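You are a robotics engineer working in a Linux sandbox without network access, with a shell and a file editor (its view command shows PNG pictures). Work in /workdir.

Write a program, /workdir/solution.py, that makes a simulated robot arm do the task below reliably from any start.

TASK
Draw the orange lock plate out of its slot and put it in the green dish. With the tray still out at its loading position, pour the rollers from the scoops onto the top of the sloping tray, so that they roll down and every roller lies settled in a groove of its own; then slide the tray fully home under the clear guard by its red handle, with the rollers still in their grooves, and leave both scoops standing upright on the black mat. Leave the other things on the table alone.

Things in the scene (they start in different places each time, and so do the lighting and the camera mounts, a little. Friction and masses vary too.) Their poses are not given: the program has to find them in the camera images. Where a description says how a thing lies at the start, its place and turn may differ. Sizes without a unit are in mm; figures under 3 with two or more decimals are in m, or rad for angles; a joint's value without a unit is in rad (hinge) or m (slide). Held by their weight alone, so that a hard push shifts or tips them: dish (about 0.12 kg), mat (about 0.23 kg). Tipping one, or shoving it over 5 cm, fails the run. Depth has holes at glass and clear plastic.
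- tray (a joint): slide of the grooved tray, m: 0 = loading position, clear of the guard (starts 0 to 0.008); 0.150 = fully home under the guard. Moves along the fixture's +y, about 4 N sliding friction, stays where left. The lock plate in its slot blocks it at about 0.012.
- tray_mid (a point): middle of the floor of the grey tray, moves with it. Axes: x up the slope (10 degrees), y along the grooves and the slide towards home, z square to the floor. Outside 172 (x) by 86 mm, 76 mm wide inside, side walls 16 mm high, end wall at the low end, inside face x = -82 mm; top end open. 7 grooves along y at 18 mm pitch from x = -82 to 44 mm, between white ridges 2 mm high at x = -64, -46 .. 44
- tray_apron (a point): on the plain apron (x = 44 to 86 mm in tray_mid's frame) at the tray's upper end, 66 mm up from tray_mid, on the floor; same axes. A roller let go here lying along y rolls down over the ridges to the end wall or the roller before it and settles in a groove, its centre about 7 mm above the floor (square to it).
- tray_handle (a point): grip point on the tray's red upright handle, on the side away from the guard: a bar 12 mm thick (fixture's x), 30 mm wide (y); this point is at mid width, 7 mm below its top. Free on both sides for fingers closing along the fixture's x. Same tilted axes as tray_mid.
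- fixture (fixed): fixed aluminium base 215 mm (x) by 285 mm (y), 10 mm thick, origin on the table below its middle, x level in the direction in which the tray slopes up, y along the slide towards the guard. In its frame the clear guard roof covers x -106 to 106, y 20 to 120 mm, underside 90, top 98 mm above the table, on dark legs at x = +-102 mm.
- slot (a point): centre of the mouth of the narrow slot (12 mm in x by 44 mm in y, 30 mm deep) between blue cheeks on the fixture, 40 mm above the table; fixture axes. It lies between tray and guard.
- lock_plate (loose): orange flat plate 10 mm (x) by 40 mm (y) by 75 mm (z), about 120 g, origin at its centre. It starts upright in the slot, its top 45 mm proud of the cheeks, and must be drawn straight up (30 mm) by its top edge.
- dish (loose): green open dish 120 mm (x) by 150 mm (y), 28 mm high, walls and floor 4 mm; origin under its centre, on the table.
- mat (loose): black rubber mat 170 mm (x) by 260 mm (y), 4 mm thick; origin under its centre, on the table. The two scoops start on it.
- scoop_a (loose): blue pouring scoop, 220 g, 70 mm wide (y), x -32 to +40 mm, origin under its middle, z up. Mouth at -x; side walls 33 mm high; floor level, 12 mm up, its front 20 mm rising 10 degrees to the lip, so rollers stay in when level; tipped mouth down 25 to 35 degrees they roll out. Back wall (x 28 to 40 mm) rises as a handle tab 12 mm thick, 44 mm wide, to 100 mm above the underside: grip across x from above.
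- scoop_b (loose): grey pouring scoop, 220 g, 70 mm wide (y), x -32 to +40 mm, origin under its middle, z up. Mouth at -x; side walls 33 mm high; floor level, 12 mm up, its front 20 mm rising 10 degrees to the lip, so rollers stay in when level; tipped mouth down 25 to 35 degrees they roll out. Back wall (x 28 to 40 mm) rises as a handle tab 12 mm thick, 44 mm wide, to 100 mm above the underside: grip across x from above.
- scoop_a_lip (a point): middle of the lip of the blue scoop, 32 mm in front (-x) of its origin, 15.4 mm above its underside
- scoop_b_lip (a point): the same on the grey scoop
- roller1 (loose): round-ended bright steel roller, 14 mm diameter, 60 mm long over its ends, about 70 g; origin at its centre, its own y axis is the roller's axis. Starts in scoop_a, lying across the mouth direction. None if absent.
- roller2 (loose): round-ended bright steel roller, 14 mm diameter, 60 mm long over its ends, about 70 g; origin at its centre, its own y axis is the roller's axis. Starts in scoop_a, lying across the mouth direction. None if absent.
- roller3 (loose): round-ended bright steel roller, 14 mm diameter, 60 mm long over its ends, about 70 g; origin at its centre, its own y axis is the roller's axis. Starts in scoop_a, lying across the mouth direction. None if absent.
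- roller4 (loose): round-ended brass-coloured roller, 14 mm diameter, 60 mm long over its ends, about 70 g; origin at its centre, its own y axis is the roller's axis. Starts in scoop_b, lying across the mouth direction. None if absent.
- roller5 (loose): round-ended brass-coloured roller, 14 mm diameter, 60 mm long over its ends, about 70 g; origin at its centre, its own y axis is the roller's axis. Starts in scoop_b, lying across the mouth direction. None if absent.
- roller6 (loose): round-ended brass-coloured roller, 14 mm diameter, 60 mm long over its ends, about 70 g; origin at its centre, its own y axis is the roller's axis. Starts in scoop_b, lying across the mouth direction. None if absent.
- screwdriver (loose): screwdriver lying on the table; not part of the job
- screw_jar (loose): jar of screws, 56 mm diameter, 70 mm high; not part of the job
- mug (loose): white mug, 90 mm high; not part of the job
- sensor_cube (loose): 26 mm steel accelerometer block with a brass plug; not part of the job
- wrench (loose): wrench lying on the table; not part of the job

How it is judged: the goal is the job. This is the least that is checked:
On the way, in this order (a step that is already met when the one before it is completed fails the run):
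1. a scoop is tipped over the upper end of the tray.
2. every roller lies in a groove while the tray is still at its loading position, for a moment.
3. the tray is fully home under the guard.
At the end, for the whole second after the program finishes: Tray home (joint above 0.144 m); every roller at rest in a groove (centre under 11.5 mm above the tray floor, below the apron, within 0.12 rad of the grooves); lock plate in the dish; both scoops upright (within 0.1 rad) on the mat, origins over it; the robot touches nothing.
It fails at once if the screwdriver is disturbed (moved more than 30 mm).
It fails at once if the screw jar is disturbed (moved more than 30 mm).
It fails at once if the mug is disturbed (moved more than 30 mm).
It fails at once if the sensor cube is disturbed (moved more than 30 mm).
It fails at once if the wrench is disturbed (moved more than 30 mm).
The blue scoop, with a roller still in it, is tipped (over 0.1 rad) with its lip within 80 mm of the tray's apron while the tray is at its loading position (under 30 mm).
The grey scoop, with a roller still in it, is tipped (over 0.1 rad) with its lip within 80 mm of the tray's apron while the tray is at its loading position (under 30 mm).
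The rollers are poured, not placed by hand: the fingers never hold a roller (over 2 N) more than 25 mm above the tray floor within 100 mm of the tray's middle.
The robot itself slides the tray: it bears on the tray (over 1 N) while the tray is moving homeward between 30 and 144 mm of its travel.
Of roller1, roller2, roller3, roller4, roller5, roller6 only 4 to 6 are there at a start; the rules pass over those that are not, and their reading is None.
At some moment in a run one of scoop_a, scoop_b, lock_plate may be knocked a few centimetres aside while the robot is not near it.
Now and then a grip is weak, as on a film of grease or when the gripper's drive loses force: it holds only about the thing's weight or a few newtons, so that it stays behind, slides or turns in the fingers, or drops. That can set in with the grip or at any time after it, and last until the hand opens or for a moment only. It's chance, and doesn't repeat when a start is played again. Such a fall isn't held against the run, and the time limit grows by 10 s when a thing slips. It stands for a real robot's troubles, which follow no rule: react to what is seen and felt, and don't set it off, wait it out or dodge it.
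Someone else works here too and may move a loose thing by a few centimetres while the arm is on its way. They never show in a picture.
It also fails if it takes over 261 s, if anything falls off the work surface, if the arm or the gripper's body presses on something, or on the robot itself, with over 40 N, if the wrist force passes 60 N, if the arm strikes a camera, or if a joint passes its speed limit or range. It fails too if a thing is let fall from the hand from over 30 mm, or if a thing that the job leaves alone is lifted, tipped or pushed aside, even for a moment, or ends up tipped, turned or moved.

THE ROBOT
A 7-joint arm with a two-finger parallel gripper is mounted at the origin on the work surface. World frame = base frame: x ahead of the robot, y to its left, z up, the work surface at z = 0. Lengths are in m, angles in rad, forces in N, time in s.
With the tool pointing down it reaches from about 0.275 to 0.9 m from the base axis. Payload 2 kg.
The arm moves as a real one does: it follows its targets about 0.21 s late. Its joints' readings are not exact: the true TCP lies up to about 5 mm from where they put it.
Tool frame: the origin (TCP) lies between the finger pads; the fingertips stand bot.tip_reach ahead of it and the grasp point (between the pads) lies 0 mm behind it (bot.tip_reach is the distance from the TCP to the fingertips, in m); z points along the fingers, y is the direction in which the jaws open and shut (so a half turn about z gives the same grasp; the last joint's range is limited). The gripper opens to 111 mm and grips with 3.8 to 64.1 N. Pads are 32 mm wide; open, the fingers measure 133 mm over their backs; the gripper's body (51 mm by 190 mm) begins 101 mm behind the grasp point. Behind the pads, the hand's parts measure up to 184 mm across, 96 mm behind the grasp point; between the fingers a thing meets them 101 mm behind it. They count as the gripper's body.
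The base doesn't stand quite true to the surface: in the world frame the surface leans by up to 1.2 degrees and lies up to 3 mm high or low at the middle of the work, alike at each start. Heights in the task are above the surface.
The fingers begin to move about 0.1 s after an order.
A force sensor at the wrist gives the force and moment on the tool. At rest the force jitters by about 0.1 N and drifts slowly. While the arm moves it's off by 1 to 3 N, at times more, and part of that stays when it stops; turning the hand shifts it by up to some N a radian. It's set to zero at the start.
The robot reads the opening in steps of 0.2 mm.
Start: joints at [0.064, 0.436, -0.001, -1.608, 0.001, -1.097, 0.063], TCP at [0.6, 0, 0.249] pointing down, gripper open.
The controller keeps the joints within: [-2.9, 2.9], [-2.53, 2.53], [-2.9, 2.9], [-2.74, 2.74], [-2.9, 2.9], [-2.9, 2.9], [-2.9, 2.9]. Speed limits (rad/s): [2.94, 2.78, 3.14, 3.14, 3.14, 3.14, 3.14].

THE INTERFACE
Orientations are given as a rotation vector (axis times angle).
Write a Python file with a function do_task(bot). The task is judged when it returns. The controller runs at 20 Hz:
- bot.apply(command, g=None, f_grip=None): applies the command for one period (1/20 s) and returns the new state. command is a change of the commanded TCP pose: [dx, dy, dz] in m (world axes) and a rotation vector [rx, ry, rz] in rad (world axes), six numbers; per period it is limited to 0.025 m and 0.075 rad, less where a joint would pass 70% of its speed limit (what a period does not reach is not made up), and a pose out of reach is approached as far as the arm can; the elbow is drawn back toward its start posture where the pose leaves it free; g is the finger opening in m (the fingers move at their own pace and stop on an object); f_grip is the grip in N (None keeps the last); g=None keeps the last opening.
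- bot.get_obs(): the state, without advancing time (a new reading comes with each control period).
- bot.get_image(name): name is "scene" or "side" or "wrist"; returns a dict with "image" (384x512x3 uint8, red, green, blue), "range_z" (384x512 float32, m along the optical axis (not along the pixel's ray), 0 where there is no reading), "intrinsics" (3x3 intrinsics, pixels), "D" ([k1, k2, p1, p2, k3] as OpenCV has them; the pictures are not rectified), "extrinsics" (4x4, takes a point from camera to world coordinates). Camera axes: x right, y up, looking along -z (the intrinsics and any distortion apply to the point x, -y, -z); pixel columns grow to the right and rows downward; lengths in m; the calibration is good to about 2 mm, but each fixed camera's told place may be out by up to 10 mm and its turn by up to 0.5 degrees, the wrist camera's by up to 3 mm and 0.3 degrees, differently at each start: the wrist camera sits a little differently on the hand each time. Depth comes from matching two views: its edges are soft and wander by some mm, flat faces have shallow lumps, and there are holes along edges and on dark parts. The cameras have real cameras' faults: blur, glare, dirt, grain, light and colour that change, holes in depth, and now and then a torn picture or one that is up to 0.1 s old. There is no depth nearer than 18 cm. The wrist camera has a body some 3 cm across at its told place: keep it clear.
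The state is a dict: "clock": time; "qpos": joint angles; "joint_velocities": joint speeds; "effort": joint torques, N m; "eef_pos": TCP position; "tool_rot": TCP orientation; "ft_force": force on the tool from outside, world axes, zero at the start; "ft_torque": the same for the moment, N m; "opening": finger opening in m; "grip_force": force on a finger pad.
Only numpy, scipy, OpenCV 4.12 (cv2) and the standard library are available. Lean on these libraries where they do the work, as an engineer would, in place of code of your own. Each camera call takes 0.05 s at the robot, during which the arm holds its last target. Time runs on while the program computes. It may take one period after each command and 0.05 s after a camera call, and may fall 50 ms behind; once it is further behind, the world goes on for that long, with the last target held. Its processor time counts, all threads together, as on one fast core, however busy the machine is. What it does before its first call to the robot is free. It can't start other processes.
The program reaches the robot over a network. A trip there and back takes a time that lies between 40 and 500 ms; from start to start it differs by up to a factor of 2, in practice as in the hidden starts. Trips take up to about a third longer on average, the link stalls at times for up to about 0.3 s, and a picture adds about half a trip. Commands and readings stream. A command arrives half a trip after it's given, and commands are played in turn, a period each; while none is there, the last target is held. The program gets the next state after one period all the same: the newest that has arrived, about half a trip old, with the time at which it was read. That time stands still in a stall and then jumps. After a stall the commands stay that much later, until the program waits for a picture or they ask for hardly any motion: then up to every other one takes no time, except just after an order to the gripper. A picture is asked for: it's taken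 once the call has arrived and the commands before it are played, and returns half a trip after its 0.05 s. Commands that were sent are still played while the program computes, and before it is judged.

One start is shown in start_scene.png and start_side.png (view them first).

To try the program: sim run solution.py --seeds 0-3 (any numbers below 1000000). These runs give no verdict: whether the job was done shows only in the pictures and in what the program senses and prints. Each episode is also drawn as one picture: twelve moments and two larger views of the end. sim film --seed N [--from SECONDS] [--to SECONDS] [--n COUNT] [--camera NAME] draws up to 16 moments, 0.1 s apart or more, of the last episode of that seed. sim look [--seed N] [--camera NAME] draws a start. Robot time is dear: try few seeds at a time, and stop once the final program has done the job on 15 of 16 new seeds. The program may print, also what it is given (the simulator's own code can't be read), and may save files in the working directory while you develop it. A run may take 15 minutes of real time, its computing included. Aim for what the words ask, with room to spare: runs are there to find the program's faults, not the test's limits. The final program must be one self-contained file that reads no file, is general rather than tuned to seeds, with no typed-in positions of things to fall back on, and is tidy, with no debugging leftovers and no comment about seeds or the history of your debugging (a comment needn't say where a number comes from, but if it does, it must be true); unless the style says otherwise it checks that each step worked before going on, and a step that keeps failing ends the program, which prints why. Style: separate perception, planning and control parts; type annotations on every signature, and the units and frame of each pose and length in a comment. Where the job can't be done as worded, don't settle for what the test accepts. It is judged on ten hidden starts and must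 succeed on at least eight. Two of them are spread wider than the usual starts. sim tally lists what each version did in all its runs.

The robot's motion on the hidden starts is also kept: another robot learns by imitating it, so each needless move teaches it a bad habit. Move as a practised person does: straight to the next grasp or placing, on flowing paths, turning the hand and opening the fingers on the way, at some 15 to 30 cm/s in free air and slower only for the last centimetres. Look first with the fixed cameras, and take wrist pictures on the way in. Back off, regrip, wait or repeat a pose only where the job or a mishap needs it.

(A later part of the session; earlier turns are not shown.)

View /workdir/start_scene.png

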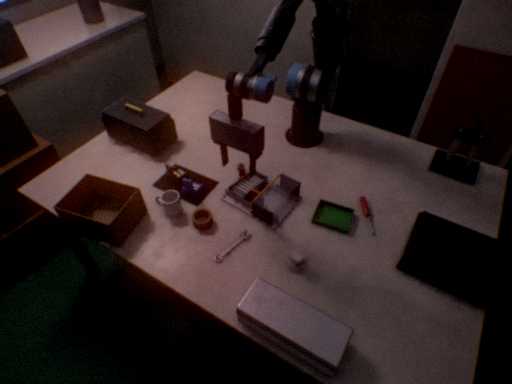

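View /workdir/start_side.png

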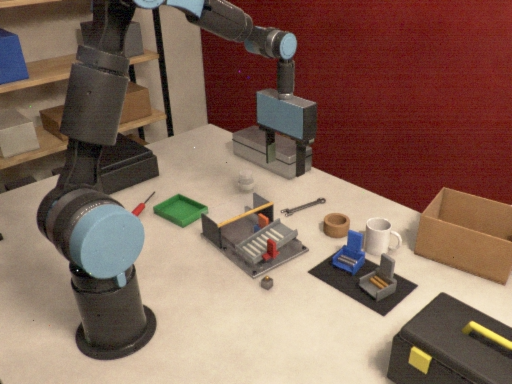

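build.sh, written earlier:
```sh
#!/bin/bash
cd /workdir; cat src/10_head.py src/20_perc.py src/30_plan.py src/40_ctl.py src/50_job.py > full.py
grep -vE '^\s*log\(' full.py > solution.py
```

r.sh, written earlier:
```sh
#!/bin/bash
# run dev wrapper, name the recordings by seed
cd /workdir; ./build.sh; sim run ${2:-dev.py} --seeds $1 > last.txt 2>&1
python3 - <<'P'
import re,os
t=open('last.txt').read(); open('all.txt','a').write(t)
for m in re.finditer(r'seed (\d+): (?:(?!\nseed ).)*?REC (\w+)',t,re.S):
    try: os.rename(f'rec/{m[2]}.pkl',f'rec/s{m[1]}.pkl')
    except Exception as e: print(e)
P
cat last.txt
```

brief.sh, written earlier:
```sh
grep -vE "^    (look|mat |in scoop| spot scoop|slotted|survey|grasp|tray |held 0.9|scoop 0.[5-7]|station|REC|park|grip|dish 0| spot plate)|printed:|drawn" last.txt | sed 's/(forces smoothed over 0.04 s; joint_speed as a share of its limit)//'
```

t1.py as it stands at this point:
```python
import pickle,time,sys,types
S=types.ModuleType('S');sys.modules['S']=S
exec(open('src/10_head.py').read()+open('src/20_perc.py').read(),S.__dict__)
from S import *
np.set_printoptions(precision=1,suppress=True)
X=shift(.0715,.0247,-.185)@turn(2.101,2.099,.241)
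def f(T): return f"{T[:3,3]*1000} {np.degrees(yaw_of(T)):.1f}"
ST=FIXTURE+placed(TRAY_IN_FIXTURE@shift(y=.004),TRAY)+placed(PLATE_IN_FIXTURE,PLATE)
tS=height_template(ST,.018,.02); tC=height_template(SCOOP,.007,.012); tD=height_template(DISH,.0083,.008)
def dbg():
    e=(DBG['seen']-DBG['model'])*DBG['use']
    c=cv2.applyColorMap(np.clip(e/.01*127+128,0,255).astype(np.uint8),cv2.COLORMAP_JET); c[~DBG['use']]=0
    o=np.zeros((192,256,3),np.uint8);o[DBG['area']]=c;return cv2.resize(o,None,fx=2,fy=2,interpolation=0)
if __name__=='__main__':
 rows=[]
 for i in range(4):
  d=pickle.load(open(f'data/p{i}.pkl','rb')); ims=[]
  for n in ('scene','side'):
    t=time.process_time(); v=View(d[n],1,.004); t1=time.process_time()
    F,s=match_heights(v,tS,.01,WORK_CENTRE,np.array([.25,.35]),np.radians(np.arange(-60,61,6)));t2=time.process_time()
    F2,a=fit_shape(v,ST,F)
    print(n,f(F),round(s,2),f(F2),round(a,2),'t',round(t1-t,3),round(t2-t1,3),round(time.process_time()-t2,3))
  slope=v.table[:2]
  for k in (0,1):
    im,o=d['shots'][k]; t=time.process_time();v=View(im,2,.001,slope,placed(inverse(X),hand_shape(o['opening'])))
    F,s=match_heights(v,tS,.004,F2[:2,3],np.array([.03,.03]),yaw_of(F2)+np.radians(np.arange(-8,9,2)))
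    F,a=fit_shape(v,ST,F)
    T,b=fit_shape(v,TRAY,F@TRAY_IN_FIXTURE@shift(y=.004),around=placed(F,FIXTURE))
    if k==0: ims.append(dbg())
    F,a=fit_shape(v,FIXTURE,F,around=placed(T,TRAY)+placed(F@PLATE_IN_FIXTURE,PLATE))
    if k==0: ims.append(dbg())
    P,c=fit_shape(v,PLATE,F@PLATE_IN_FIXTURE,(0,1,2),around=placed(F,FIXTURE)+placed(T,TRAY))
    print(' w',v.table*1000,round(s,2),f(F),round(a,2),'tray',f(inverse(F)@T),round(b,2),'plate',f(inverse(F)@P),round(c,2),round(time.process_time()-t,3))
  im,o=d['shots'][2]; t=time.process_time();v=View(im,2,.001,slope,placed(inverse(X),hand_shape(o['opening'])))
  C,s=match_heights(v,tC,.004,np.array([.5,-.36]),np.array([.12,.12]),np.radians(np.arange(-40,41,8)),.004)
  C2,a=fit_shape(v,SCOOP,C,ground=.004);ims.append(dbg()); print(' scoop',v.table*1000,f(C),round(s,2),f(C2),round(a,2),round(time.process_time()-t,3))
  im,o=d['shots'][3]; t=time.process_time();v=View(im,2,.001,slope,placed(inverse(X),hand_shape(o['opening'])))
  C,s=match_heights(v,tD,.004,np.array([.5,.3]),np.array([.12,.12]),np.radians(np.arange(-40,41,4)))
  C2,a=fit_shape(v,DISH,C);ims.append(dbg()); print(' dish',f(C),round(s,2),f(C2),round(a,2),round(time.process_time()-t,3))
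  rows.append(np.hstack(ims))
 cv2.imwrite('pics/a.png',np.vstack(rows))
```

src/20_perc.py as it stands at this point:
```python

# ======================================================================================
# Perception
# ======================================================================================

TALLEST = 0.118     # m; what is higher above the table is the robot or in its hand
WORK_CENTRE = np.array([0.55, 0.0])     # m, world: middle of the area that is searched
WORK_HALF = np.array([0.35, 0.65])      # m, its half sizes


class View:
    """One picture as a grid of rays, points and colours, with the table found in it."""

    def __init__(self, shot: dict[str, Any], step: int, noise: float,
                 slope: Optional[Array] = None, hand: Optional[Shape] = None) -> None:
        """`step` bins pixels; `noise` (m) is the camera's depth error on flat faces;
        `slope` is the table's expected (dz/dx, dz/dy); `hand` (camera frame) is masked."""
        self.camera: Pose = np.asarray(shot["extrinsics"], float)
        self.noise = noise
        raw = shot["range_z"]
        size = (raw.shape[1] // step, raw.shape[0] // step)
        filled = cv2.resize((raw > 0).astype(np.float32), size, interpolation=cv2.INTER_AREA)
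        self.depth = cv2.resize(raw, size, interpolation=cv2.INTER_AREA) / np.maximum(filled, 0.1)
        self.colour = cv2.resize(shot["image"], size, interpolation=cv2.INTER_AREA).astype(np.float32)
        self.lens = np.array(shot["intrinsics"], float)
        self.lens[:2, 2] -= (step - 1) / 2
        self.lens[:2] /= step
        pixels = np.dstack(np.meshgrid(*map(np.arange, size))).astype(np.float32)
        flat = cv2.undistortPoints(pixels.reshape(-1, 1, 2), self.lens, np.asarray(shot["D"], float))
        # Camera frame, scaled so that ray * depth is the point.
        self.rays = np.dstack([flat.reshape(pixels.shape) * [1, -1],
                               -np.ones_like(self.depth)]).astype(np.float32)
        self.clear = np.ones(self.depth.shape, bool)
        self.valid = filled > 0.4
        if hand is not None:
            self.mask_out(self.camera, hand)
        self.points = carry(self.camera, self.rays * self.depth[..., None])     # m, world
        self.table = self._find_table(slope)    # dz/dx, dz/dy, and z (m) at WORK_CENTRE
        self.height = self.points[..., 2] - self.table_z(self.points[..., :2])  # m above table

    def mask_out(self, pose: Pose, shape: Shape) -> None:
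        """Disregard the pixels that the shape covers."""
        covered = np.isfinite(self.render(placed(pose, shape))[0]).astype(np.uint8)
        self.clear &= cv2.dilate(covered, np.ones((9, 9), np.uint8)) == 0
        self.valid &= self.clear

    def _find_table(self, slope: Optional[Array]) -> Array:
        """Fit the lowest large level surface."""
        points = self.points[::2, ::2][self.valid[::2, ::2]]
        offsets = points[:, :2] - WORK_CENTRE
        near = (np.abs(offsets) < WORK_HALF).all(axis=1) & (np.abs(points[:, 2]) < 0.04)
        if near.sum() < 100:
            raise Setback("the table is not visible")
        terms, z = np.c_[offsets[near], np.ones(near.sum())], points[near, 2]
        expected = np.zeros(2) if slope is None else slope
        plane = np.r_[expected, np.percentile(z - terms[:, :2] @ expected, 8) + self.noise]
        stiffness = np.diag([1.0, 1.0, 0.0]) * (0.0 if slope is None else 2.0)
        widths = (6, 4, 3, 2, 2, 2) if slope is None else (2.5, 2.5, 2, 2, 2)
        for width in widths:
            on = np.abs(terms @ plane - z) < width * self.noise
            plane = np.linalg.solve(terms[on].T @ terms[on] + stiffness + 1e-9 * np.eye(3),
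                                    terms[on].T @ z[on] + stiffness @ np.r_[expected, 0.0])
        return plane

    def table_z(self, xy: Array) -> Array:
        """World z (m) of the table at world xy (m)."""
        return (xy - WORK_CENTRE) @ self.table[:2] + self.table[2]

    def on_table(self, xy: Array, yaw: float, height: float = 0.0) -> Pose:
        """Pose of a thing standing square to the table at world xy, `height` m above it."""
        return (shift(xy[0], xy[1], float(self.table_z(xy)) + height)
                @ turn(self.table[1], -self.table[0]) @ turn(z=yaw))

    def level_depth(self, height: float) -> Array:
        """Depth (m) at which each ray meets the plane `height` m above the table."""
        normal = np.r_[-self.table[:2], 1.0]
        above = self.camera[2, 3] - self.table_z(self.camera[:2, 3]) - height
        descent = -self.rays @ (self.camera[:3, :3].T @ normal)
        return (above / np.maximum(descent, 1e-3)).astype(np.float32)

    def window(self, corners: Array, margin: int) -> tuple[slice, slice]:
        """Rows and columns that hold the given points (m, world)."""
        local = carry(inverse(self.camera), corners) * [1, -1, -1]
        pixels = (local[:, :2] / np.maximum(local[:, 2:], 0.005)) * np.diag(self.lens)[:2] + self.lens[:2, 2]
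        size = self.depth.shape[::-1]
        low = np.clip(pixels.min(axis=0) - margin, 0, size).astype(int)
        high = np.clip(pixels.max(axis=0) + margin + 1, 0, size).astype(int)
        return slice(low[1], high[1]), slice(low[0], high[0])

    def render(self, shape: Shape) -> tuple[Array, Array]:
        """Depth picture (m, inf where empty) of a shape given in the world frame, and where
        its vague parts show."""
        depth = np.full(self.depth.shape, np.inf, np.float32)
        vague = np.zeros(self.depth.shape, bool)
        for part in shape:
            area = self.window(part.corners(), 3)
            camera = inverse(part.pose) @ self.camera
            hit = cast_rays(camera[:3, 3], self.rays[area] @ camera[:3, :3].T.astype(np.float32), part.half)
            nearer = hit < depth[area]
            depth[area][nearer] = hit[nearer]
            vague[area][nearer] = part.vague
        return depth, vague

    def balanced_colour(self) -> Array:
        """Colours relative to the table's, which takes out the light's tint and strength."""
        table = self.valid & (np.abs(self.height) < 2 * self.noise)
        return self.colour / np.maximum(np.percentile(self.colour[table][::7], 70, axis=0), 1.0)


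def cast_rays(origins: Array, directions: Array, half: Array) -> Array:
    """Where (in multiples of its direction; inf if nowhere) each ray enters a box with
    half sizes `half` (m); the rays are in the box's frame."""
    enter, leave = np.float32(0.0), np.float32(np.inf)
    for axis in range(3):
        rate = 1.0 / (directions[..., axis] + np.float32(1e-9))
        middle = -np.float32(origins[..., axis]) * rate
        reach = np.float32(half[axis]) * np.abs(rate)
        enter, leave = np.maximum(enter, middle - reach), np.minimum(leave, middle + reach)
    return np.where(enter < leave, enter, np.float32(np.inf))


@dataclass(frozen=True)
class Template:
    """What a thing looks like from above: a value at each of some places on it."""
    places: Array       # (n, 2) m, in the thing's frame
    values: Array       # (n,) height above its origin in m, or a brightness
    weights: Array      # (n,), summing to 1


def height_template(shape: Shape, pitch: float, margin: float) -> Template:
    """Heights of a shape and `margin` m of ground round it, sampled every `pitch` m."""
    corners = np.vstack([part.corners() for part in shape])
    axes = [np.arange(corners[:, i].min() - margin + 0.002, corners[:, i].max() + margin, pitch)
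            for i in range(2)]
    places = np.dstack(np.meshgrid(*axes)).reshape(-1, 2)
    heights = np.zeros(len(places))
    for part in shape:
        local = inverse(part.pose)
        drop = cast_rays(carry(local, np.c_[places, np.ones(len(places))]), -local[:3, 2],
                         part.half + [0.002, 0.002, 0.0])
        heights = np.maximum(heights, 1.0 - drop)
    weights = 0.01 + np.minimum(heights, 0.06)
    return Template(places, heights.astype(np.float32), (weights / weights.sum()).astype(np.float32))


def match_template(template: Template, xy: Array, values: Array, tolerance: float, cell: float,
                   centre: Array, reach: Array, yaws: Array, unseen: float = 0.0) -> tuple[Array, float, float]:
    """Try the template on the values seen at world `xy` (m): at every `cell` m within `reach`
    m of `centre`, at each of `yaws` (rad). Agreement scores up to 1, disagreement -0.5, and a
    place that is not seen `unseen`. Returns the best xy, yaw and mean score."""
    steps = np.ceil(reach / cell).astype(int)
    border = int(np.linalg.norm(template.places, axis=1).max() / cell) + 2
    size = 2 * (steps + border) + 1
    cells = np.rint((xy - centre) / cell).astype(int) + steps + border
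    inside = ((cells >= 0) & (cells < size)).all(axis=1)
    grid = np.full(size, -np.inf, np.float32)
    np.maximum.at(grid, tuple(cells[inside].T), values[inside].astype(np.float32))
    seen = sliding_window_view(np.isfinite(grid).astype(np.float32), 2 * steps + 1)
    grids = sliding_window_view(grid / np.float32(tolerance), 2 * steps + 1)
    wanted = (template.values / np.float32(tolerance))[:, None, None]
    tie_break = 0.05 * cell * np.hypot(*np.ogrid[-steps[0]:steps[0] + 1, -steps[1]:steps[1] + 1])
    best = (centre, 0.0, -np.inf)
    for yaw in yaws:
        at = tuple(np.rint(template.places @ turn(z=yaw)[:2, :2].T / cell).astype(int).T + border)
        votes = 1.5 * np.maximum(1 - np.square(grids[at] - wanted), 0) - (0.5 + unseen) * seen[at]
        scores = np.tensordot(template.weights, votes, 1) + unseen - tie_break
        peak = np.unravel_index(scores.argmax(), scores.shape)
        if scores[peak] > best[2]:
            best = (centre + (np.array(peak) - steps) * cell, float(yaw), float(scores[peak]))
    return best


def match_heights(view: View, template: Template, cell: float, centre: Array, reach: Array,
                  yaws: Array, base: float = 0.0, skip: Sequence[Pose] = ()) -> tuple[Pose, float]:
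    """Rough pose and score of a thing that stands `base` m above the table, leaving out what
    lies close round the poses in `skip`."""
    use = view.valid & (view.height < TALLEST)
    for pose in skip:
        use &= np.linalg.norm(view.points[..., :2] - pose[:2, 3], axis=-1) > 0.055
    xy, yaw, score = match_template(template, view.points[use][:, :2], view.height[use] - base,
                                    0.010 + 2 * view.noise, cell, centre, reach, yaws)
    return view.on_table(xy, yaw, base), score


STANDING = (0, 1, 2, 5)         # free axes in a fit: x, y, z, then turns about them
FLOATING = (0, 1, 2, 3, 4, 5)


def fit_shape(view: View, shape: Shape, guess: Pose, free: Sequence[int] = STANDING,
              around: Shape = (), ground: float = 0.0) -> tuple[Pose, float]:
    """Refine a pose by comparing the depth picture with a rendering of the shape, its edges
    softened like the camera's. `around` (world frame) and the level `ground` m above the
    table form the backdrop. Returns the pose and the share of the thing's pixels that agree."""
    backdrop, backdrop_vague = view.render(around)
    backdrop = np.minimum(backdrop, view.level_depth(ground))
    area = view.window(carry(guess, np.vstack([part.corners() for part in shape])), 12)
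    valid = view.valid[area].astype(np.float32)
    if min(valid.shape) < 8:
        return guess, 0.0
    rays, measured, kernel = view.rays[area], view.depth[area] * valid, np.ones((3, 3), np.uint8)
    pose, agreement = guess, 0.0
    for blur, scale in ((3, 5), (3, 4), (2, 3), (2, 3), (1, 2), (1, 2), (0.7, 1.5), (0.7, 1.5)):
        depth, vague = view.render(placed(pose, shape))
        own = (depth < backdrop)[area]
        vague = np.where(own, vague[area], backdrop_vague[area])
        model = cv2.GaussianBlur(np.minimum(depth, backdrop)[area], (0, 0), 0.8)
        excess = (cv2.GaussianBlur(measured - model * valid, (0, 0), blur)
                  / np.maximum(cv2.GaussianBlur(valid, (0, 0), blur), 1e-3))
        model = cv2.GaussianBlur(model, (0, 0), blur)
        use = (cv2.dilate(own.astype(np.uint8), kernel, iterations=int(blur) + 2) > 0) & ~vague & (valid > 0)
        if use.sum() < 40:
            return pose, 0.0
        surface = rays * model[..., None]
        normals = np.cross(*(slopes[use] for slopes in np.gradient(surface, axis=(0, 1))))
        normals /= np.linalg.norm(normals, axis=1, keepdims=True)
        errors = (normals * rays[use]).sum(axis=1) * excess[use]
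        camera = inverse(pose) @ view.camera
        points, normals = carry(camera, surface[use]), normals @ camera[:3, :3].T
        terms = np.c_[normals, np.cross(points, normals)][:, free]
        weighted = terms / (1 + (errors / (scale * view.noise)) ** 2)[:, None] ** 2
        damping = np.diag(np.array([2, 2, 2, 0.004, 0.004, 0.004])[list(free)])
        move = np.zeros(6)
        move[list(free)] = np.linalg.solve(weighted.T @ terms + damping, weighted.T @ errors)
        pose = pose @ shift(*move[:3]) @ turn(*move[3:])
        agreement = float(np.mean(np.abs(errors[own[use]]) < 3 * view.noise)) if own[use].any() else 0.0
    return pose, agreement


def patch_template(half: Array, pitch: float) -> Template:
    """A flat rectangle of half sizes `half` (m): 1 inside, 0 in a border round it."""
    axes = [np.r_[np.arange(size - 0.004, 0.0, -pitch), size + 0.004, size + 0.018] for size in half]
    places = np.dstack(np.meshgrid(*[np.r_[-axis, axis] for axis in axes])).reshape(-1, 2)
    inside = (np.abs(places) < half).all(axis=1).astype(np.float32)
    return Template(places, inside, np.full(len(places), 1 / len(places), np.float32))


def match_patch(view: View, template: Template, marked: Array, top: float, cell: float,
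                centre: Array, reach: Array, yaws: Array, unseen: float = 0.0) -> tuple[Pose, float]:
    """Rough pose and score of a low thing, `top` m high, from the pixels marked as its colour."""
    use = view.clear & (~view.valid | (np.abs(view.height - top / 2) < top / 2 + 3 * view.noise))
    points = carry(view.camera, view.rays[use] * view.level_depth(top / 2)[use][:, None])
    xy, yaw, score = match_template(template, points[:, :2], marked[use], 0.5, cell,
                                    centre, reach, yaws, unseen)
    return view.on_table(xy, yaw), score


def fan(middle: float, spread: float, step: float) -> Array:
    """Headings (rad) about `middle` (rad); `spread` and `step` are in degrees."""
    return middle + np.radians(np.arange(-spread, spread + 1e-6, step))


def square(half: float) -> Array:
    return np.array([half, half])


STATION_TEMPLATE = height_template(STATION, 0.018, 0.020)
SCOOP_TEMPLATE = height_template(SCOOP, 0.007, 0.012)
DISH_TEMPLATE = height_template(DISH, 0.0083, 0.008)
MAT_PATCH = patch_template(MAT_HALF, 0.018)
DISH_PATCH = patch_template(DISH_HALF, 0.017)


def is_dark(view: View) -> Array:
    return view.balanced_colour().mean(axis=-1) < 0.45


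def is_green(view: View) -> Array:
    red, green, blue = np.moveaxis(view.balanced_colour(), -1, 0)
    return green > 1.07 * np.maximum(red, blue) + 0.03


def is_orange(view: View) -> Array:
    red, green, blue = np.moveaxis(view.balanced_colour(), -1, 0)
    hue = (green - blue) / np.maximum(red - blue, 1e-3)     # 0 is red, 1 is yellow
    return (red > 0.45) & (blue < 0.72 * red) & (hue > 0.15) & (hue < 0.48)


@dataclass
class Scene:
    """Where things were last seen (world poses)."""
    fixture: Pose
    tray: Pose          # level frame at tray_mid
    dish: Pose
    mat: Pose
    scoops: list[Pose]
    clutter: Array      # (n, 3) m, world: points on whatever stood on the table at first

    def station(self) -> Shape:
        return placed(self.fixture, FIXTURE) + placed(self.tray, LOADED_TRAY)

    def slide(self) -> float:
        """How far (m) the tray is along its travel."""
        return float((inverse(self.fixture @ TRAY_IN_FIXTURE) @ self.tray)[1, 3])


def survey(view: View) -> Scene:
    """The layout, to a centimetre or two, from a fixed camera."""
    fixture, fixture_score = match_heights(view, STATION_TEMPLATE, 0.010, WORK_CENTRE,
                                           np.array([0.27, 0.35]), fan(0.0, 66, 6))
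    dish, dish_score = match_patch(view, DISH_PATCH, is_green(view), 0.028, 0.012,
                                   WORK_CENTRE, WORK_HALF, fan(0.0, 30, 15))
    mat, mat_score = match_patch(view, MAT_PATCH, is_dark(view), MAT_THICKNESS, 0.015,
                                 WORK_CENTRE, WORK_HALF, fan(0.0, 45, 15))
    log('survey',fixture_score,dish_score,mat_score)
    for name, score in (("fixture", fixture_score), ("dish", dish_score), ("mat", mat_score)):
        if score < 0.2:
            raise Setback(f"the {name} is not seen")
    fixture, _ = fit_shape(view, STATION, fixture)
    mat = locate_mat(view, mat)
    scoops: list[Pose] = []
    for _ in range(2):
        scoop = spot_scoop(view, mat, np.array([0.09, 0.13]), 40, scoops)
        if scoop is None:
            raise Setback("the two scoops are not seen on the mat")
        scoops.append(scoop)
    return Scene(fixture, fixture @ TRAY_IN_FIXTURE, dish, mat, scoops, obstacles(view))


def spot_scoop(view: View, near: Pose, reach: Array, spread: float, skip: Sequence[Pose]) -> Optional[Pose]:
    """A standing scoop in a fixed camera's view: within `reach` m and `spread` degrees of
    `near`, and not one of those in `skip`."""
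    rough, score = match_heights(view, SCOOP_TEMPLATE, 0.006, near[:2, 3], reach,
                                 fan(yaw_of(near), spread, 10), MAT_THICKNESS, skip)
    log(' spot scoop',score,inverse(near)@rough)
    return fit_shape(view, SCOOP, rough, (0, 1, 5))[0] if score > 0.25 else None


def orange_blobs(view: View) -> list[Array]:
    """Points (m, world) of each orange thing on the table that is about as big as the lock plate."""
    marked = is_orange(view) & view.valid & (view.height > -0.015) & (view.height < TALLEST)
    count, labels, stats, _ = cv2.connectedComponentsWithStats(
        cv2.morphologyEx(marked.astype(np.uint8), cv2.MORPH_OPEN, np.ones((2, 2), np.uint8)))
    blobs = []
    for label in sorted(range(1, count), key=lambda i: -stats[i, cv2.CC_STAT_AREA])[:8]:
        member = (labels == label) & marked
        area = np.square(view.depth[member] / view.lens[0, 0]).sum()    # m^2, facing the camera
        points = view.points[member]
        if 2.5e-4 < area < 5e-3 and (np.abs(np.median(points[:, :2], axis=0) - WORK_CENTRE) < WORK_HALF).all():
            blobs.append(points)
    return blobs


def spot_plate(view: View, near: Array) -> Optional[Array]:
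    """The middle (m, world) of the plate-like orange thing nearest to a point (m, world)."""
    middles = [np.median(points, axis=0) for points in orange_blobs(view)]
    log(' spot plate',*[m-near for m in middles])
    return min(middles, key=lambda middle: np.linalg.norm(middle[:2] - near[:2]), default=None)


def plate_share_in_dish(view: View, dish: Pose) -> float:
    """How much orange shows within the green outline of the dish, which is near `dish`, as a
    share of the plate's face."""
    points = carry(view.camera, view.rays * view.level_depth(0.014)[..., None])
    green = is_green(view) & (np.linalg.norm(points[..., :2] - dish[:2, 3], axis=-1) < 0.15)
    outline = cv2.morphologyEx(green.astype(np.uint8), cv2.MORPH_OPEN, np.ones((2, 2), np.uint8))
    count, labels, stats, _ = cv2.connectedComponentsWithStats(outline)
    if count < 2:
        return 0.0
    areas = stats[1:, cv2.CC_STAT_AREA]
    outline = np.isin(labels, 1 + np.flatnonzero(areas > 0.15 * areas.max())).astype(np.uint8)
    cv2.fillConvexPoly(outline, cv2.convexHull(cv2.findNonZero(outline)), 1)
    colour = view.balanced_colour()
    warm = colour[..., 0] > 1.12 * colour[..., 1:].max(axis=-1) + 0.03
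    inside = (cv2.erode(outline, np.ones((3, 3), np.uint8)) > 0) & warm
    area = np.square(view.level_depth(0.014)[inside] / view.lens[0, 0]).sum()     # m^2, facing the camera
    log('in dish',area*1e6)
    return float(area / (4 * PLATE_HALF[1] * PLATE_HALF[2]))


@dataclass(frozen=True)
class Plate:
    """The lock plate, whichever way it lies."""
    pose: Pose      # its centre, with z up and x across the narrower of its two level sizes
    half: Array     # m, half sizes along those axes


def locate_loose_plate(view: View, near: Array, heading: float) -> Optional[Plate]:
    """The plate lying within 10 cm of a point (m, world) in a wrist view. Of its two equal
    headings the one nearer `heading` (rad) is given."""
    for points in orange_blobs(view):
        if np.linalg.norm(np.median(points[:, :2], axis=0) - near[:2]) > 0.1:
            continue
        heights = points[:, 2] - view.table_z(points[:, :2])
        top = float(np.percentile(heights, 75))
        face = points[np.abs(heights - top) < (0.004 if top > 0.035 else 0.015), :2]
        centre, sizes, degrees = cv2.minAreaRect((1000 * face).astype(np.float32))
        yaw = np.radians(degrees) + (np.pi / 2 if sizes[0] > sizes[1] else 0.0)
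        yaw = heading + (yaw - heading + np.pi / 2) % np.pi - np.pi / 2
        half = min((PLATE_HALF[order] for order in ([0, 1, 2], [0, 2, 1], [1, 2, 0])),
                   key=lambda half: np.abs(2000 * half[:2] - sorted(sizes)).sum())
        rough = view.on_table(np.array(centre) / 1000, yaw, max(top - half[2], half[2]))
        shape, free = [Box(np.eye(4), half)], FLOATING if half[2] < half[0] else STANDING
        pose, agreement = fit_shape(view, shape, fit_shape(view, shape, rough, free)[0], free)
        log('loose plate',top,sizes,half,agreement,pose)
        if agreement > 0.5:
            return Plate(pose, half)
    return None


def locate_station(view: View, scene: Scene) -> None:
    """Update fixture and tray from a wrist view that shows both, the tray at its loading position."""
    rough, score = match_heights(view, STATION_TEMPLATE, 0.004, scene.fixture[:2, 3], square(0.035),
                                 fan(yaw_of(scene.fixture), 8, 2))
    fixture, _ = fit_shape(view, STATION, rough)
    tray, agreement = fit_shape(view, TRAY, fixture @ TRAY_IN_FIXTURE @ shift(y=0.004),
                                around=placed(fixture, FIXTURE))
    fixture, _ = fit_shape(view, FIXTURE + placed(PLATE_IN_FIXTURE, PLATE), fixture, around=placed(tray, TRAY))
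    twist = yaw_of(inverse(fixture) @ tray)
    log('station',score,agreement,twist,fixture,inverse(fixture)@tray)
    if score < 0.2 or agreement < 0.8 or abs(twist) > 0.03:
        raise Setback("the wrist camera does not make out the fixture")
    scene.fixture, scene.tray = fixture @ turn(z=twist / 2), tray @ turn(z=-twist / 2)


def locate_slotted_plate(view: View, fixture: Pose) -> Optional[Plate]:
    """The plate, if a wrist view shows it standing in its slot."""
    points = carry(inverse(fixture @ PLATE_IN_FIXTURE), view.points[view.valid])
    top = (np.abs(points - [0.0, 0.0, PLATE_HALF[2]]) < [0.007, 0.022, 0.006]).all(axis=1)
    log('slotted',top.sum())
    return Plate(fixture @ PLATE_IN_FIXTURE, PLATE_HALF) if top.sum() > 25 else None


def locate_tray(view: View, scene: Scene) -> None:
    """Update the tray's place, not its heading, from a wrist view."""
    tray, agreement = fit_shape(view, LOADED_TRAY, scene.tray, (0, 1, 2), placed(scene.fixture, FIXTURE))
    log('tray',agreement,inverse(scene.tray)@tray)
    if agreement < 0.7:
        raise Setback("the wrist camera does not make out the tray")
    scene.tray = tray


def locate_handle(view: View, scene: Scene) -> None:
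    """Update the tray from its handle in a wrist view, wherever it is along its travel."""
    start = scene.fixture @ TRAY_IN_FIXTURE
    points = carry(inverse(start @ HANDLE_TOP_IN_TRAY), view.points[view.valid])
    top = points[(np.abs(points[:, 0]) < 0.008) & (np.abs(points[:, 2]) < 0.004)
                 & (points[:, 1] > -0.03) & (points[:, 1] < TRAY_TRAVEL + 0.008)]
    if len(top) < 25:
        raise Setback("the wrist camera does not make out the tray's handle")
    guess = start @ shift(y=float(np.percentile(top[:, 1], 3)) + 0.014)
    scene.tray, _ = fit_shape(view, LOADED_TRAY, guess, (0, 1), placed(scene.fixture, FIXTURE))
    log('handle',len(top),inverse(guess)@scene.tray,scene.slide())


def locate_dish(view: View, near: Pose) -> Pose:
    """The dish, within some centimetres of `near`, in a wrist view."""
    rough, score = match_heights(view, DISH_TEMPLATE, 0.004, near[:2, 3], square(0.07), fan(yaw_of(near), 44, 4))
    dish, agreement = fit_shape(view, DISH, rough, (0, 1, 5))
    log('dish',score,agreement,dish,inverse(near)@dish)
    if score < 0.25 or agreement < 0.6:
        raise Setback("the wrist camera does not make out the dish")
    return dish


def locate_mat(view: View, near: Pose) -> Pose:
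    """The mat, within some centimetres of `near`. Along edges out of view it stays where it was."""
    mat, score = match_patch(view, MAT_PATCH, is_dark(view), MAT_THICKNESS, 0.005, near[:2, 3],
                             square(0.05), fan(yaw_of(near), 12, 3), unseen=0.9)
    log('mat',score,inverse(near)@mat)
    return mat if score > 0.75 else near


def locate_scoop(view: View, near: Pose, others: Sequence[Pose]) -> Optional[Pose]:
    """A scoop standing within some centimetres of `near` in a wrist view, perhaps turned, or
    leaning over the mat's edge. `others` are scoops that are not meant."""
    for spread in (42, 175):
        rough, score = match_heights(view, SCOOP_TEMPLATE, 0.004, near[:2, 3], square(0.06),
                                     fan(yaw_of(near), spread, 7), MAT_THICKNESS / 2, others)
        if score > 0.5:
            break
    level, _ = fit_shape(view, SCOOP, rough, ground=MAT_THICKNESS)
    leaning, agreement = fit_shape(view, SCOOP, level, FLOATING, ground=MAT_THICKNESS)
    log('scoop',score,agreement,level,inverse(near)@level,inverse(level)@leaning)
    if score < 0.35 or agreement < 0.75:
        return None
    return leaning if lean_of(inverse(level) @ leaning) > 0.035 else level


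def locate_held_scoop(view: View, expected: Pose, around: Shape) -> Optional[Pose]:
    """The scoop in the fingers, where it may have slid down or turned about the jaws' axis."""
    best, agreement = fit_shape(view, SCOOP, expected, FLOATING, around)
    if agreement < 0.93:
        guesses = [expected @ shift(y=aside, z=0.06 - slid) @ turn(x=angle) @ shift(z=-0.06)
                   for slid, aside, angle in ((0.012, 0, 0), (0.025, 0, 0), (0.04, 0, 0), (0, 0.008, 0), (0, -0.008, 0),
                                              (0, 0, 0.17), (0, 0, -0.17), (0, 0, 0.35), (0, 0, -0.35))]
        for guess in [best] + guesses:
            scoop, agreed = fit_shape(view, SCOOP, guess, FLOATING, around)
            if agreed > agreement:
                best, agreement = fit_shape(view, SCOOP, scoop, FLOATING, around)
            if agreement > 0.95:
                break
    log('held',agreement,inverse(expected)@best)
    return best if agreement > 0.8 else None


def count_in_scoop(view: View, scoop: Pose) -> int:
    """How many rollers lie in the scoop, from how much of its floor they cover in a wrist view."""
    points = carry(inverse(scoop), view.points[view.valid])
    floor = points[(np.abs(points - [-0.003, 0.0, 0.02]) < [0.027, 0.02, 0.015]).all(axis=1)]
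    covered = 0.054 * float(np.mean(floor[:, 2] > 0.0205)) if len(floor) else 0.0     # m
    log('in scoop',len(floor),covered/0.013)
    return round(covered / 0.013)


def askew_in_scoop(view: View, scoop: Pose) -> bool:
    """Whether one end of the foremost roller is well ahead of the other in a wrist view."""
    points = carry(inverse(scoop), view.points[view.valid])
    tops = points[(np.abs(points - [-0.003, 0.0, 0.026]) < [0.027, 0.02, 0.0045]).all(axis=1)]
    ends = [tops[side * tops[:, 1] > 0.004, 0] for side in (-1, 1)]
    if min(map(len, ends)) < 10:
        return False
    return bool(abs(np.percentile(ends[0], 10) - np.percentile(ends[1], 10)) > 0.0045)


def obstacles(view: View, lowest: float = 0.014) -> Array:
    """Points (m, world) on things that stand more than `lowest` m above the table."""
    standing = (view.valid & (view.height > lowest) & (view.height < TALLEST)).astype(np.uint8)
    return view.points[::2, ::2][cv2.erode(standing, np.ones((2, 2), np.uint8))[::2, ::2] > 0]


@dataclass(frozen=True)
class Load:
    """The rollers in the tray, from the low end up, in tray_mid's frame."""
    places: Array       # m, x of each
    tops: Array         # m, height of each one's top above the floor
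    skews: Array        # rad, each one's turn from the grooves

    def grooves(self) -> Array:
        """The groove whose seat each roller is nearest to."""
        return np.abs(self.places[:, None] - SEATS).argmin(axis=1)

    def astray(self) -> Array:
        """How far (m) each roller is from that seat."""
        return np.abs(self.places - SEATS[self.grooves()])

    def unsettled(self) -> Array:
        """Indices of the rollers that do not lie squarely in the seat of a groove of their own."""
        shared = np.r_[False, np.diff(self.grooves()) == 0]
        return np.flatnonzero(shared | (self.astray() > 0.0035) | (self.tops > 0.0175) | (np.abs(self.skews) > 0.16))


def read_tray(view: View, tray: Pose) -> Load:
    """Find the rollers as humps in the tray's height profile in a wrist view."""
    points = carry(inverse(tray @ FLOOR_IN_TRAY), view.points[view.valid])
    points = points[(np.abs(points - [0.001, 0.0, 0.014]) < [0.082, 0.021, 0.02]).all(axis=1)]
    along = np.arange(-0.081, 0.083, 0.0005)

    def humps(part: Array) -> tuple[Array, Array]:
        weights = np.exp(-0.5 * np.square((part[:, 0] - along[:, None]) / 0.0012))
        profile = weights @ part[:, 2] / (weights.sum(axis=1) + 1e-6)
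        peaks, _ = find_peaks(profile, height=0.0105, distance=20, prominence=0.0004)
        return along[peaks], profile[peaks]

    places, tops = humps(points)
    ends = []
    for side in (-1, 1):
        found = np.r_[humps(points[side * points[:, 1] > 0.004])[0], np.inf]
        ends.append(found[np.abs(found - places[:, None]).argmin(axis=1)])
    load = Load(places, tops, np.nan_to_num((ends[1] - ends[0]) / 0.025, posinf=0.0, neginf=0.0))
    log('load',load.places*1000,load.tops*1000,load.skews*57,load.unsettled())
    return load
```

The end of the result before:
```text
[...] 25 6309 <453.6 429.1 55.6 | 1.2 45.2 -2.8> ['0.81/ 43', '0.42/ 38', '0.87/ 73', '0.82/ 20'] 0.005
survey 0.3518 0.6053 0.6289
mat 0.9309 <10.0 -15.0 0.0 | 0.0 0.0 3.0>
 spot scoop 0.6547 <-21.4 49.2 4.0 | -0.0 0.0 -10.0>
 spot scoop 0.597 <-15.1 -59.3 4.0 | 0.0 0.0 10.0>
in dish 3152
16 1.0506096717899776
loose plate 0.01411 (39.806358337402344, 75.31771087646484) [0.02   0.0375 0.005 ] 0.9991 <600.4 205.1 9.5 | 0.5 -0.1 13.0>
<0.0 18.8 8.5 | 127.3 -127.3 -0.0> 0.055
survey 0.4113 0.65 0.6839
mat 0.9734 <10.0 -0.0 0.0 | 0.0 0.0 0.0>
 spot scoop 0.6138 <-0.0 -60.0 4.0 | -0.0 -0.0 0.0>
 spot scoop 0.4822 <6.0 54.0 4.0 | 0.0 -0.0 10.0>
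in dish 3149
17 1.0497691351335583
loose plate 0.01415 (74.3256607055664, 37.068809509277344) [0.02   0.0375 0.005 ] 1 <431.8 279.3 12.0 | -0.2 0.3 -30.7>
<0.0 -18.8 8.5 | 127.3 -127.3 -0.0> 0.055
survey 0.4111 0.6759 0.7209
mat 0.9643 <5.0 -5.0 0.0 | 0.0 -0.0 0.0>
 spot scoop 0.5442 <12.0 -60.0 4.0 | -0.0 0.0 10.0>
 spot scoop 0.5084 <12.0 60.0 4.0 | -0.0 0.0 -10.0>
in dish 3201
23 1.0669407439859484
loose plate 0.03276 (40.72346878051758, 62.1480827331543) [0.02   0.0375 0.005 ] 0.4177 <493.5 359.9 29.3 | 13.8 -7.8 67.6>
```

```bash
cd /workdir && python3 - <<'P'
t=open('src/20_perc.py').read()
a='''        shape, free = [Box(np.eye(4), half)], FLOATING if half[2] < half[0] else STANDING
        pose, agreement = fit_shape(view, shape, fit_shape(view, shape, rough, free)[0], free)
'''
b='''        flat = half[2] < half[0]
        if flat:    # it may be propped up on something
            local = carry(inverse(rough), points)
            slope = np.linalg.lstsq(np.c_[local[:, :2], np.ones(len(local))], local[:, 2], rcond=None)[0]
            rough = rough @ shift(*local.mean(axis=0)) @ turn(slope[1], -slope[0]) @ shift(z=-half[2])
        pose, agreement = fit_shape(view, [Box(np.eye(4), half)], rough, FLOATING if flat else STANDING)
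'''
assert a in t; open('src/20_perc.py','w').write(t.replace(a,b))
P
./build.sh; python3 t13.py | grep -A1 "^loose"
```

```text
loose plate 0.01411 (39.806358337402344, 75.31771087646484) [0.02   0.0375 0.005 ] 0.9991 <600.4 205.1 9.5 | 0.5 -0.1 13.0>
<0.0 18.8 8.5 | 127.3 -127.3 -0.0> 0.055
--
loose plate 0.01415 (74.3256607055664, 37.068809509277344) [0.02   0.0375 0.005 ] 1 <431.8 279.3 12.0 | -0.2 0.3 -30.7>
<0.0 -18.8 8.5 | 127.3 -127.3 -0.0> 0.055
--
loose plate 0.03276 (40.72346878051758, 62.1480827331543) [0.02   0.0375 0.005 ] 1 <494.3 363.5 24.1 | 17.4 12.5 72.2>
there is no room for the fingers round it
```

```bash
cd /workdir && echo "(3,1.7,'open',5)" > inj/a && ./r.sh 25 >/dev/null; sh brief.sh; echo "(1,1.35,'open',5)" > inj/a;  echo "(1,1.65,'open',5)" > inj/b; ./r.sh 26-27 > /dev/null; sh brief.sh
```

```text
seed 25: ran (57.4 s, 1.88 s of it while the program computed)
  peaks : {'wrist_N': 21.67, 'joint_speed': 0.52}
    lay <453.6 429.1 55.6 | 1.2 45.2 -2.8>
    askew False
    INJECT (3, 1.7, 'open', 5) 31.6167
    askew True
    load [-74.5 -60.5 -47.  -32. ] [13.96 15.48 15.9  15.  ] [ 0.    1.14  2.28 -1.14] [2 3]
    touch 14.19 11.12 [0.31 1.37 5.38]
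    load [-74.5 -56.5 -38.  -20. ] [13.83 13.87 13.92 14.02] [-1.14  2.28  1.14  1.14] []
    Done: plate in the dish, each roller in its own groove, tray home, scoops on the mat.
1 run
seed 26: ran (12.15 s, 0.6 s of it while the program computed)
  peaks : {'wrist_N': 15.42, 'joint_speed': 0.37}
    INJECT (1, 1.35, 'open', 5) 5.825
    put the lock plate in the dish: it slipped out of the fingers
    in dish 0
    put the lock plate in the dish: the wrist camera does not make it out
    in dish 0
    put the lock plate in the dish: the wrist camera does not make it out
    in dish 0
    put the lock plate in the dish: the wrist camera does not make it out
    in dish 0
    put the lock plate in the dish: the wrist camera does not make it out
    Stopped: could not put the lock plate in the dish in 5 tries: the wrist camera does not make it out
seed 27: ran (18.24 s, 1.2 s of it while the program computed)
  peaks : {'wrist_N': 7.9, 'joint_speed': 0.38}; upsets: ['dish was moved 32 mm at 6.9 s']
    INJECT (1, 1.65, 'open', 5) 6.6167
    put the lock plate in the dish: it slipped out of the fingers
    in dish 0
    loose plate 0.1063 (38.722938537597656, 71.82859802246094) [0.02   0.0375 0.005 ] 1 <480.8 137.7 100.6 | 0.9 -0.1 53.7>
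    put the lock plate in the dish: there is no room for the fingers round it
    in dish 0
    loose plate 0.1063 (39.11502456665039, 72.14981842041016) [0.02   0.0375 0.005 ] 1 <480.7 137.7 100.6 | 1.3 -0.7 53.1>
    put the lock plate in the dish: there is no room for the fingers round it
    in dish 0
    loose plate 0.1063 (38.85261535644531, 72.0128173828125) [0.02   0.0375 0.005 ] 1 <480.6 137.6 100.5 | 1.3 -0.9 53.6>
    put the lock plate in the dish: there is no room for the fingers round it
    in dish 0
    loose plate 0.1063 (38.684043884277344, 71.81051635742188) [0.02   0.0375 0.005 ] 1 <480.7 137.8 100.5 | 0.7 0.2 54.1>
    put the lock plate in the dish: the wrist camera does not make out the dish
    Stopped: could not put the lock plate in the dish in 5 tries: the wrist camera does not make out the dish
2 run
```

```bash
cd /workdir && grep -E "spot plate|station|  dish|grasp|slotted" last.txt; python3 - <<'P'
import pickle,cv2,numpy as np
ims=[]
for s in (26,27):
    d=pickle.load(open(f'rec/s{s}.pkl','rb'))
    print([(n,round(o['clock'],1)) for n,im,o in d['shots']])
    ims+=[[x for x in d['shots'] if x[0]=='side'][-1][1]['image'],[x for x in d['shots'] if x[0]=='wrist'][2][1]['image'],d['shots'][-1][1]['image']]
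cv2.imwrite('pics/a.png',np.vstack([np.hstack(ims[:3]),np.hstack(ims[3:])])[...,::-1])
P
```

View /workdir/pics/a.png

```text
    station 0.5563 0.9986 0.0003306 <478.8 157.9 -0.4 | 0.3 0.2 4.6> <-0.4 -79.8 45.0 | 0.0 -0.0 0.0>
    slotted 155
    grasp 0.009975 14.99 [-3.32  1.25 16.05]
     spot plate [ 0.23 -0.37 -0.17] [-0.01 -0.07 -0.17]
     spot plate [ 0.24 -0.3   0.  ] [-0.0708  0.0054  0.0028]
     spot plate [ 0.31 -0.31  0.  ] [ 0.0043  0.0056 -0.0028]
     spot plate [ 0.31 -0.32  0.01] [-0.0006  0.0004  0.0003]
    station 0.5227 1 0.001849 <512.9 49.2 -0.8 | 0.2 0.6 -4.0> <-0.5 -78.5 44.8 | 0.0 0.0 0.1>
    slotted 157
    grasp 0.009975 14.86 [-1.16 -1.39  0.98]
     spot plate [ 0.3  -0.66 -0.1 ] [-0.0465 -0.0602 -0.0956] [ 0.33 -0.78 -0.18] [ 0.17 -0.31 -0.19]
     spot plate [0.0009 0.     0.0002] [ 0.22 -0.25 -0.08] [ 0.37 -0.72 -0.08]
     spot plate [-0.0057  0.0003 -0.001 ] [ 0.21 -0.24 -0.1 ]
     spot plate [ 0.35 -0.6  -0.02] [ 0.0034  0.0025 -0.0004] [ 0.34 -0.54 -0.07] [ 0.23 -0.26 -0.1 ]
    grasp 0.04025 14.77 [-1.27 -0.95  0.09]
    dish 0.3986 0.4104 <436.2 336.1 0.9 | 0.1 0.5 14.3> <-65.8 0.1 2.0 | -0.2 0.3 14.3>
[('wrist', 0.1), ('side', 0.2), ('wrist', 3.0), ('side', 6.7), ('wrist', 8.2), ('side', 8.3), ('wrist', 9.4), ('side', 9.5), ('wrist', 10.3), ('side', 10.4), ('wrist', 10.8)]
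[('wrist', 0.1), ('side', 0.2), ('wrist', 3.4), ('side', 7.6), ('wrist', 9.2), ('side', 9.4), ('wrist', 9.8), ('side', 10.0), ('wrist', 10.9), ('side', 11.0), ('wrist', 11.4), ('wrist', 16.9)]
```

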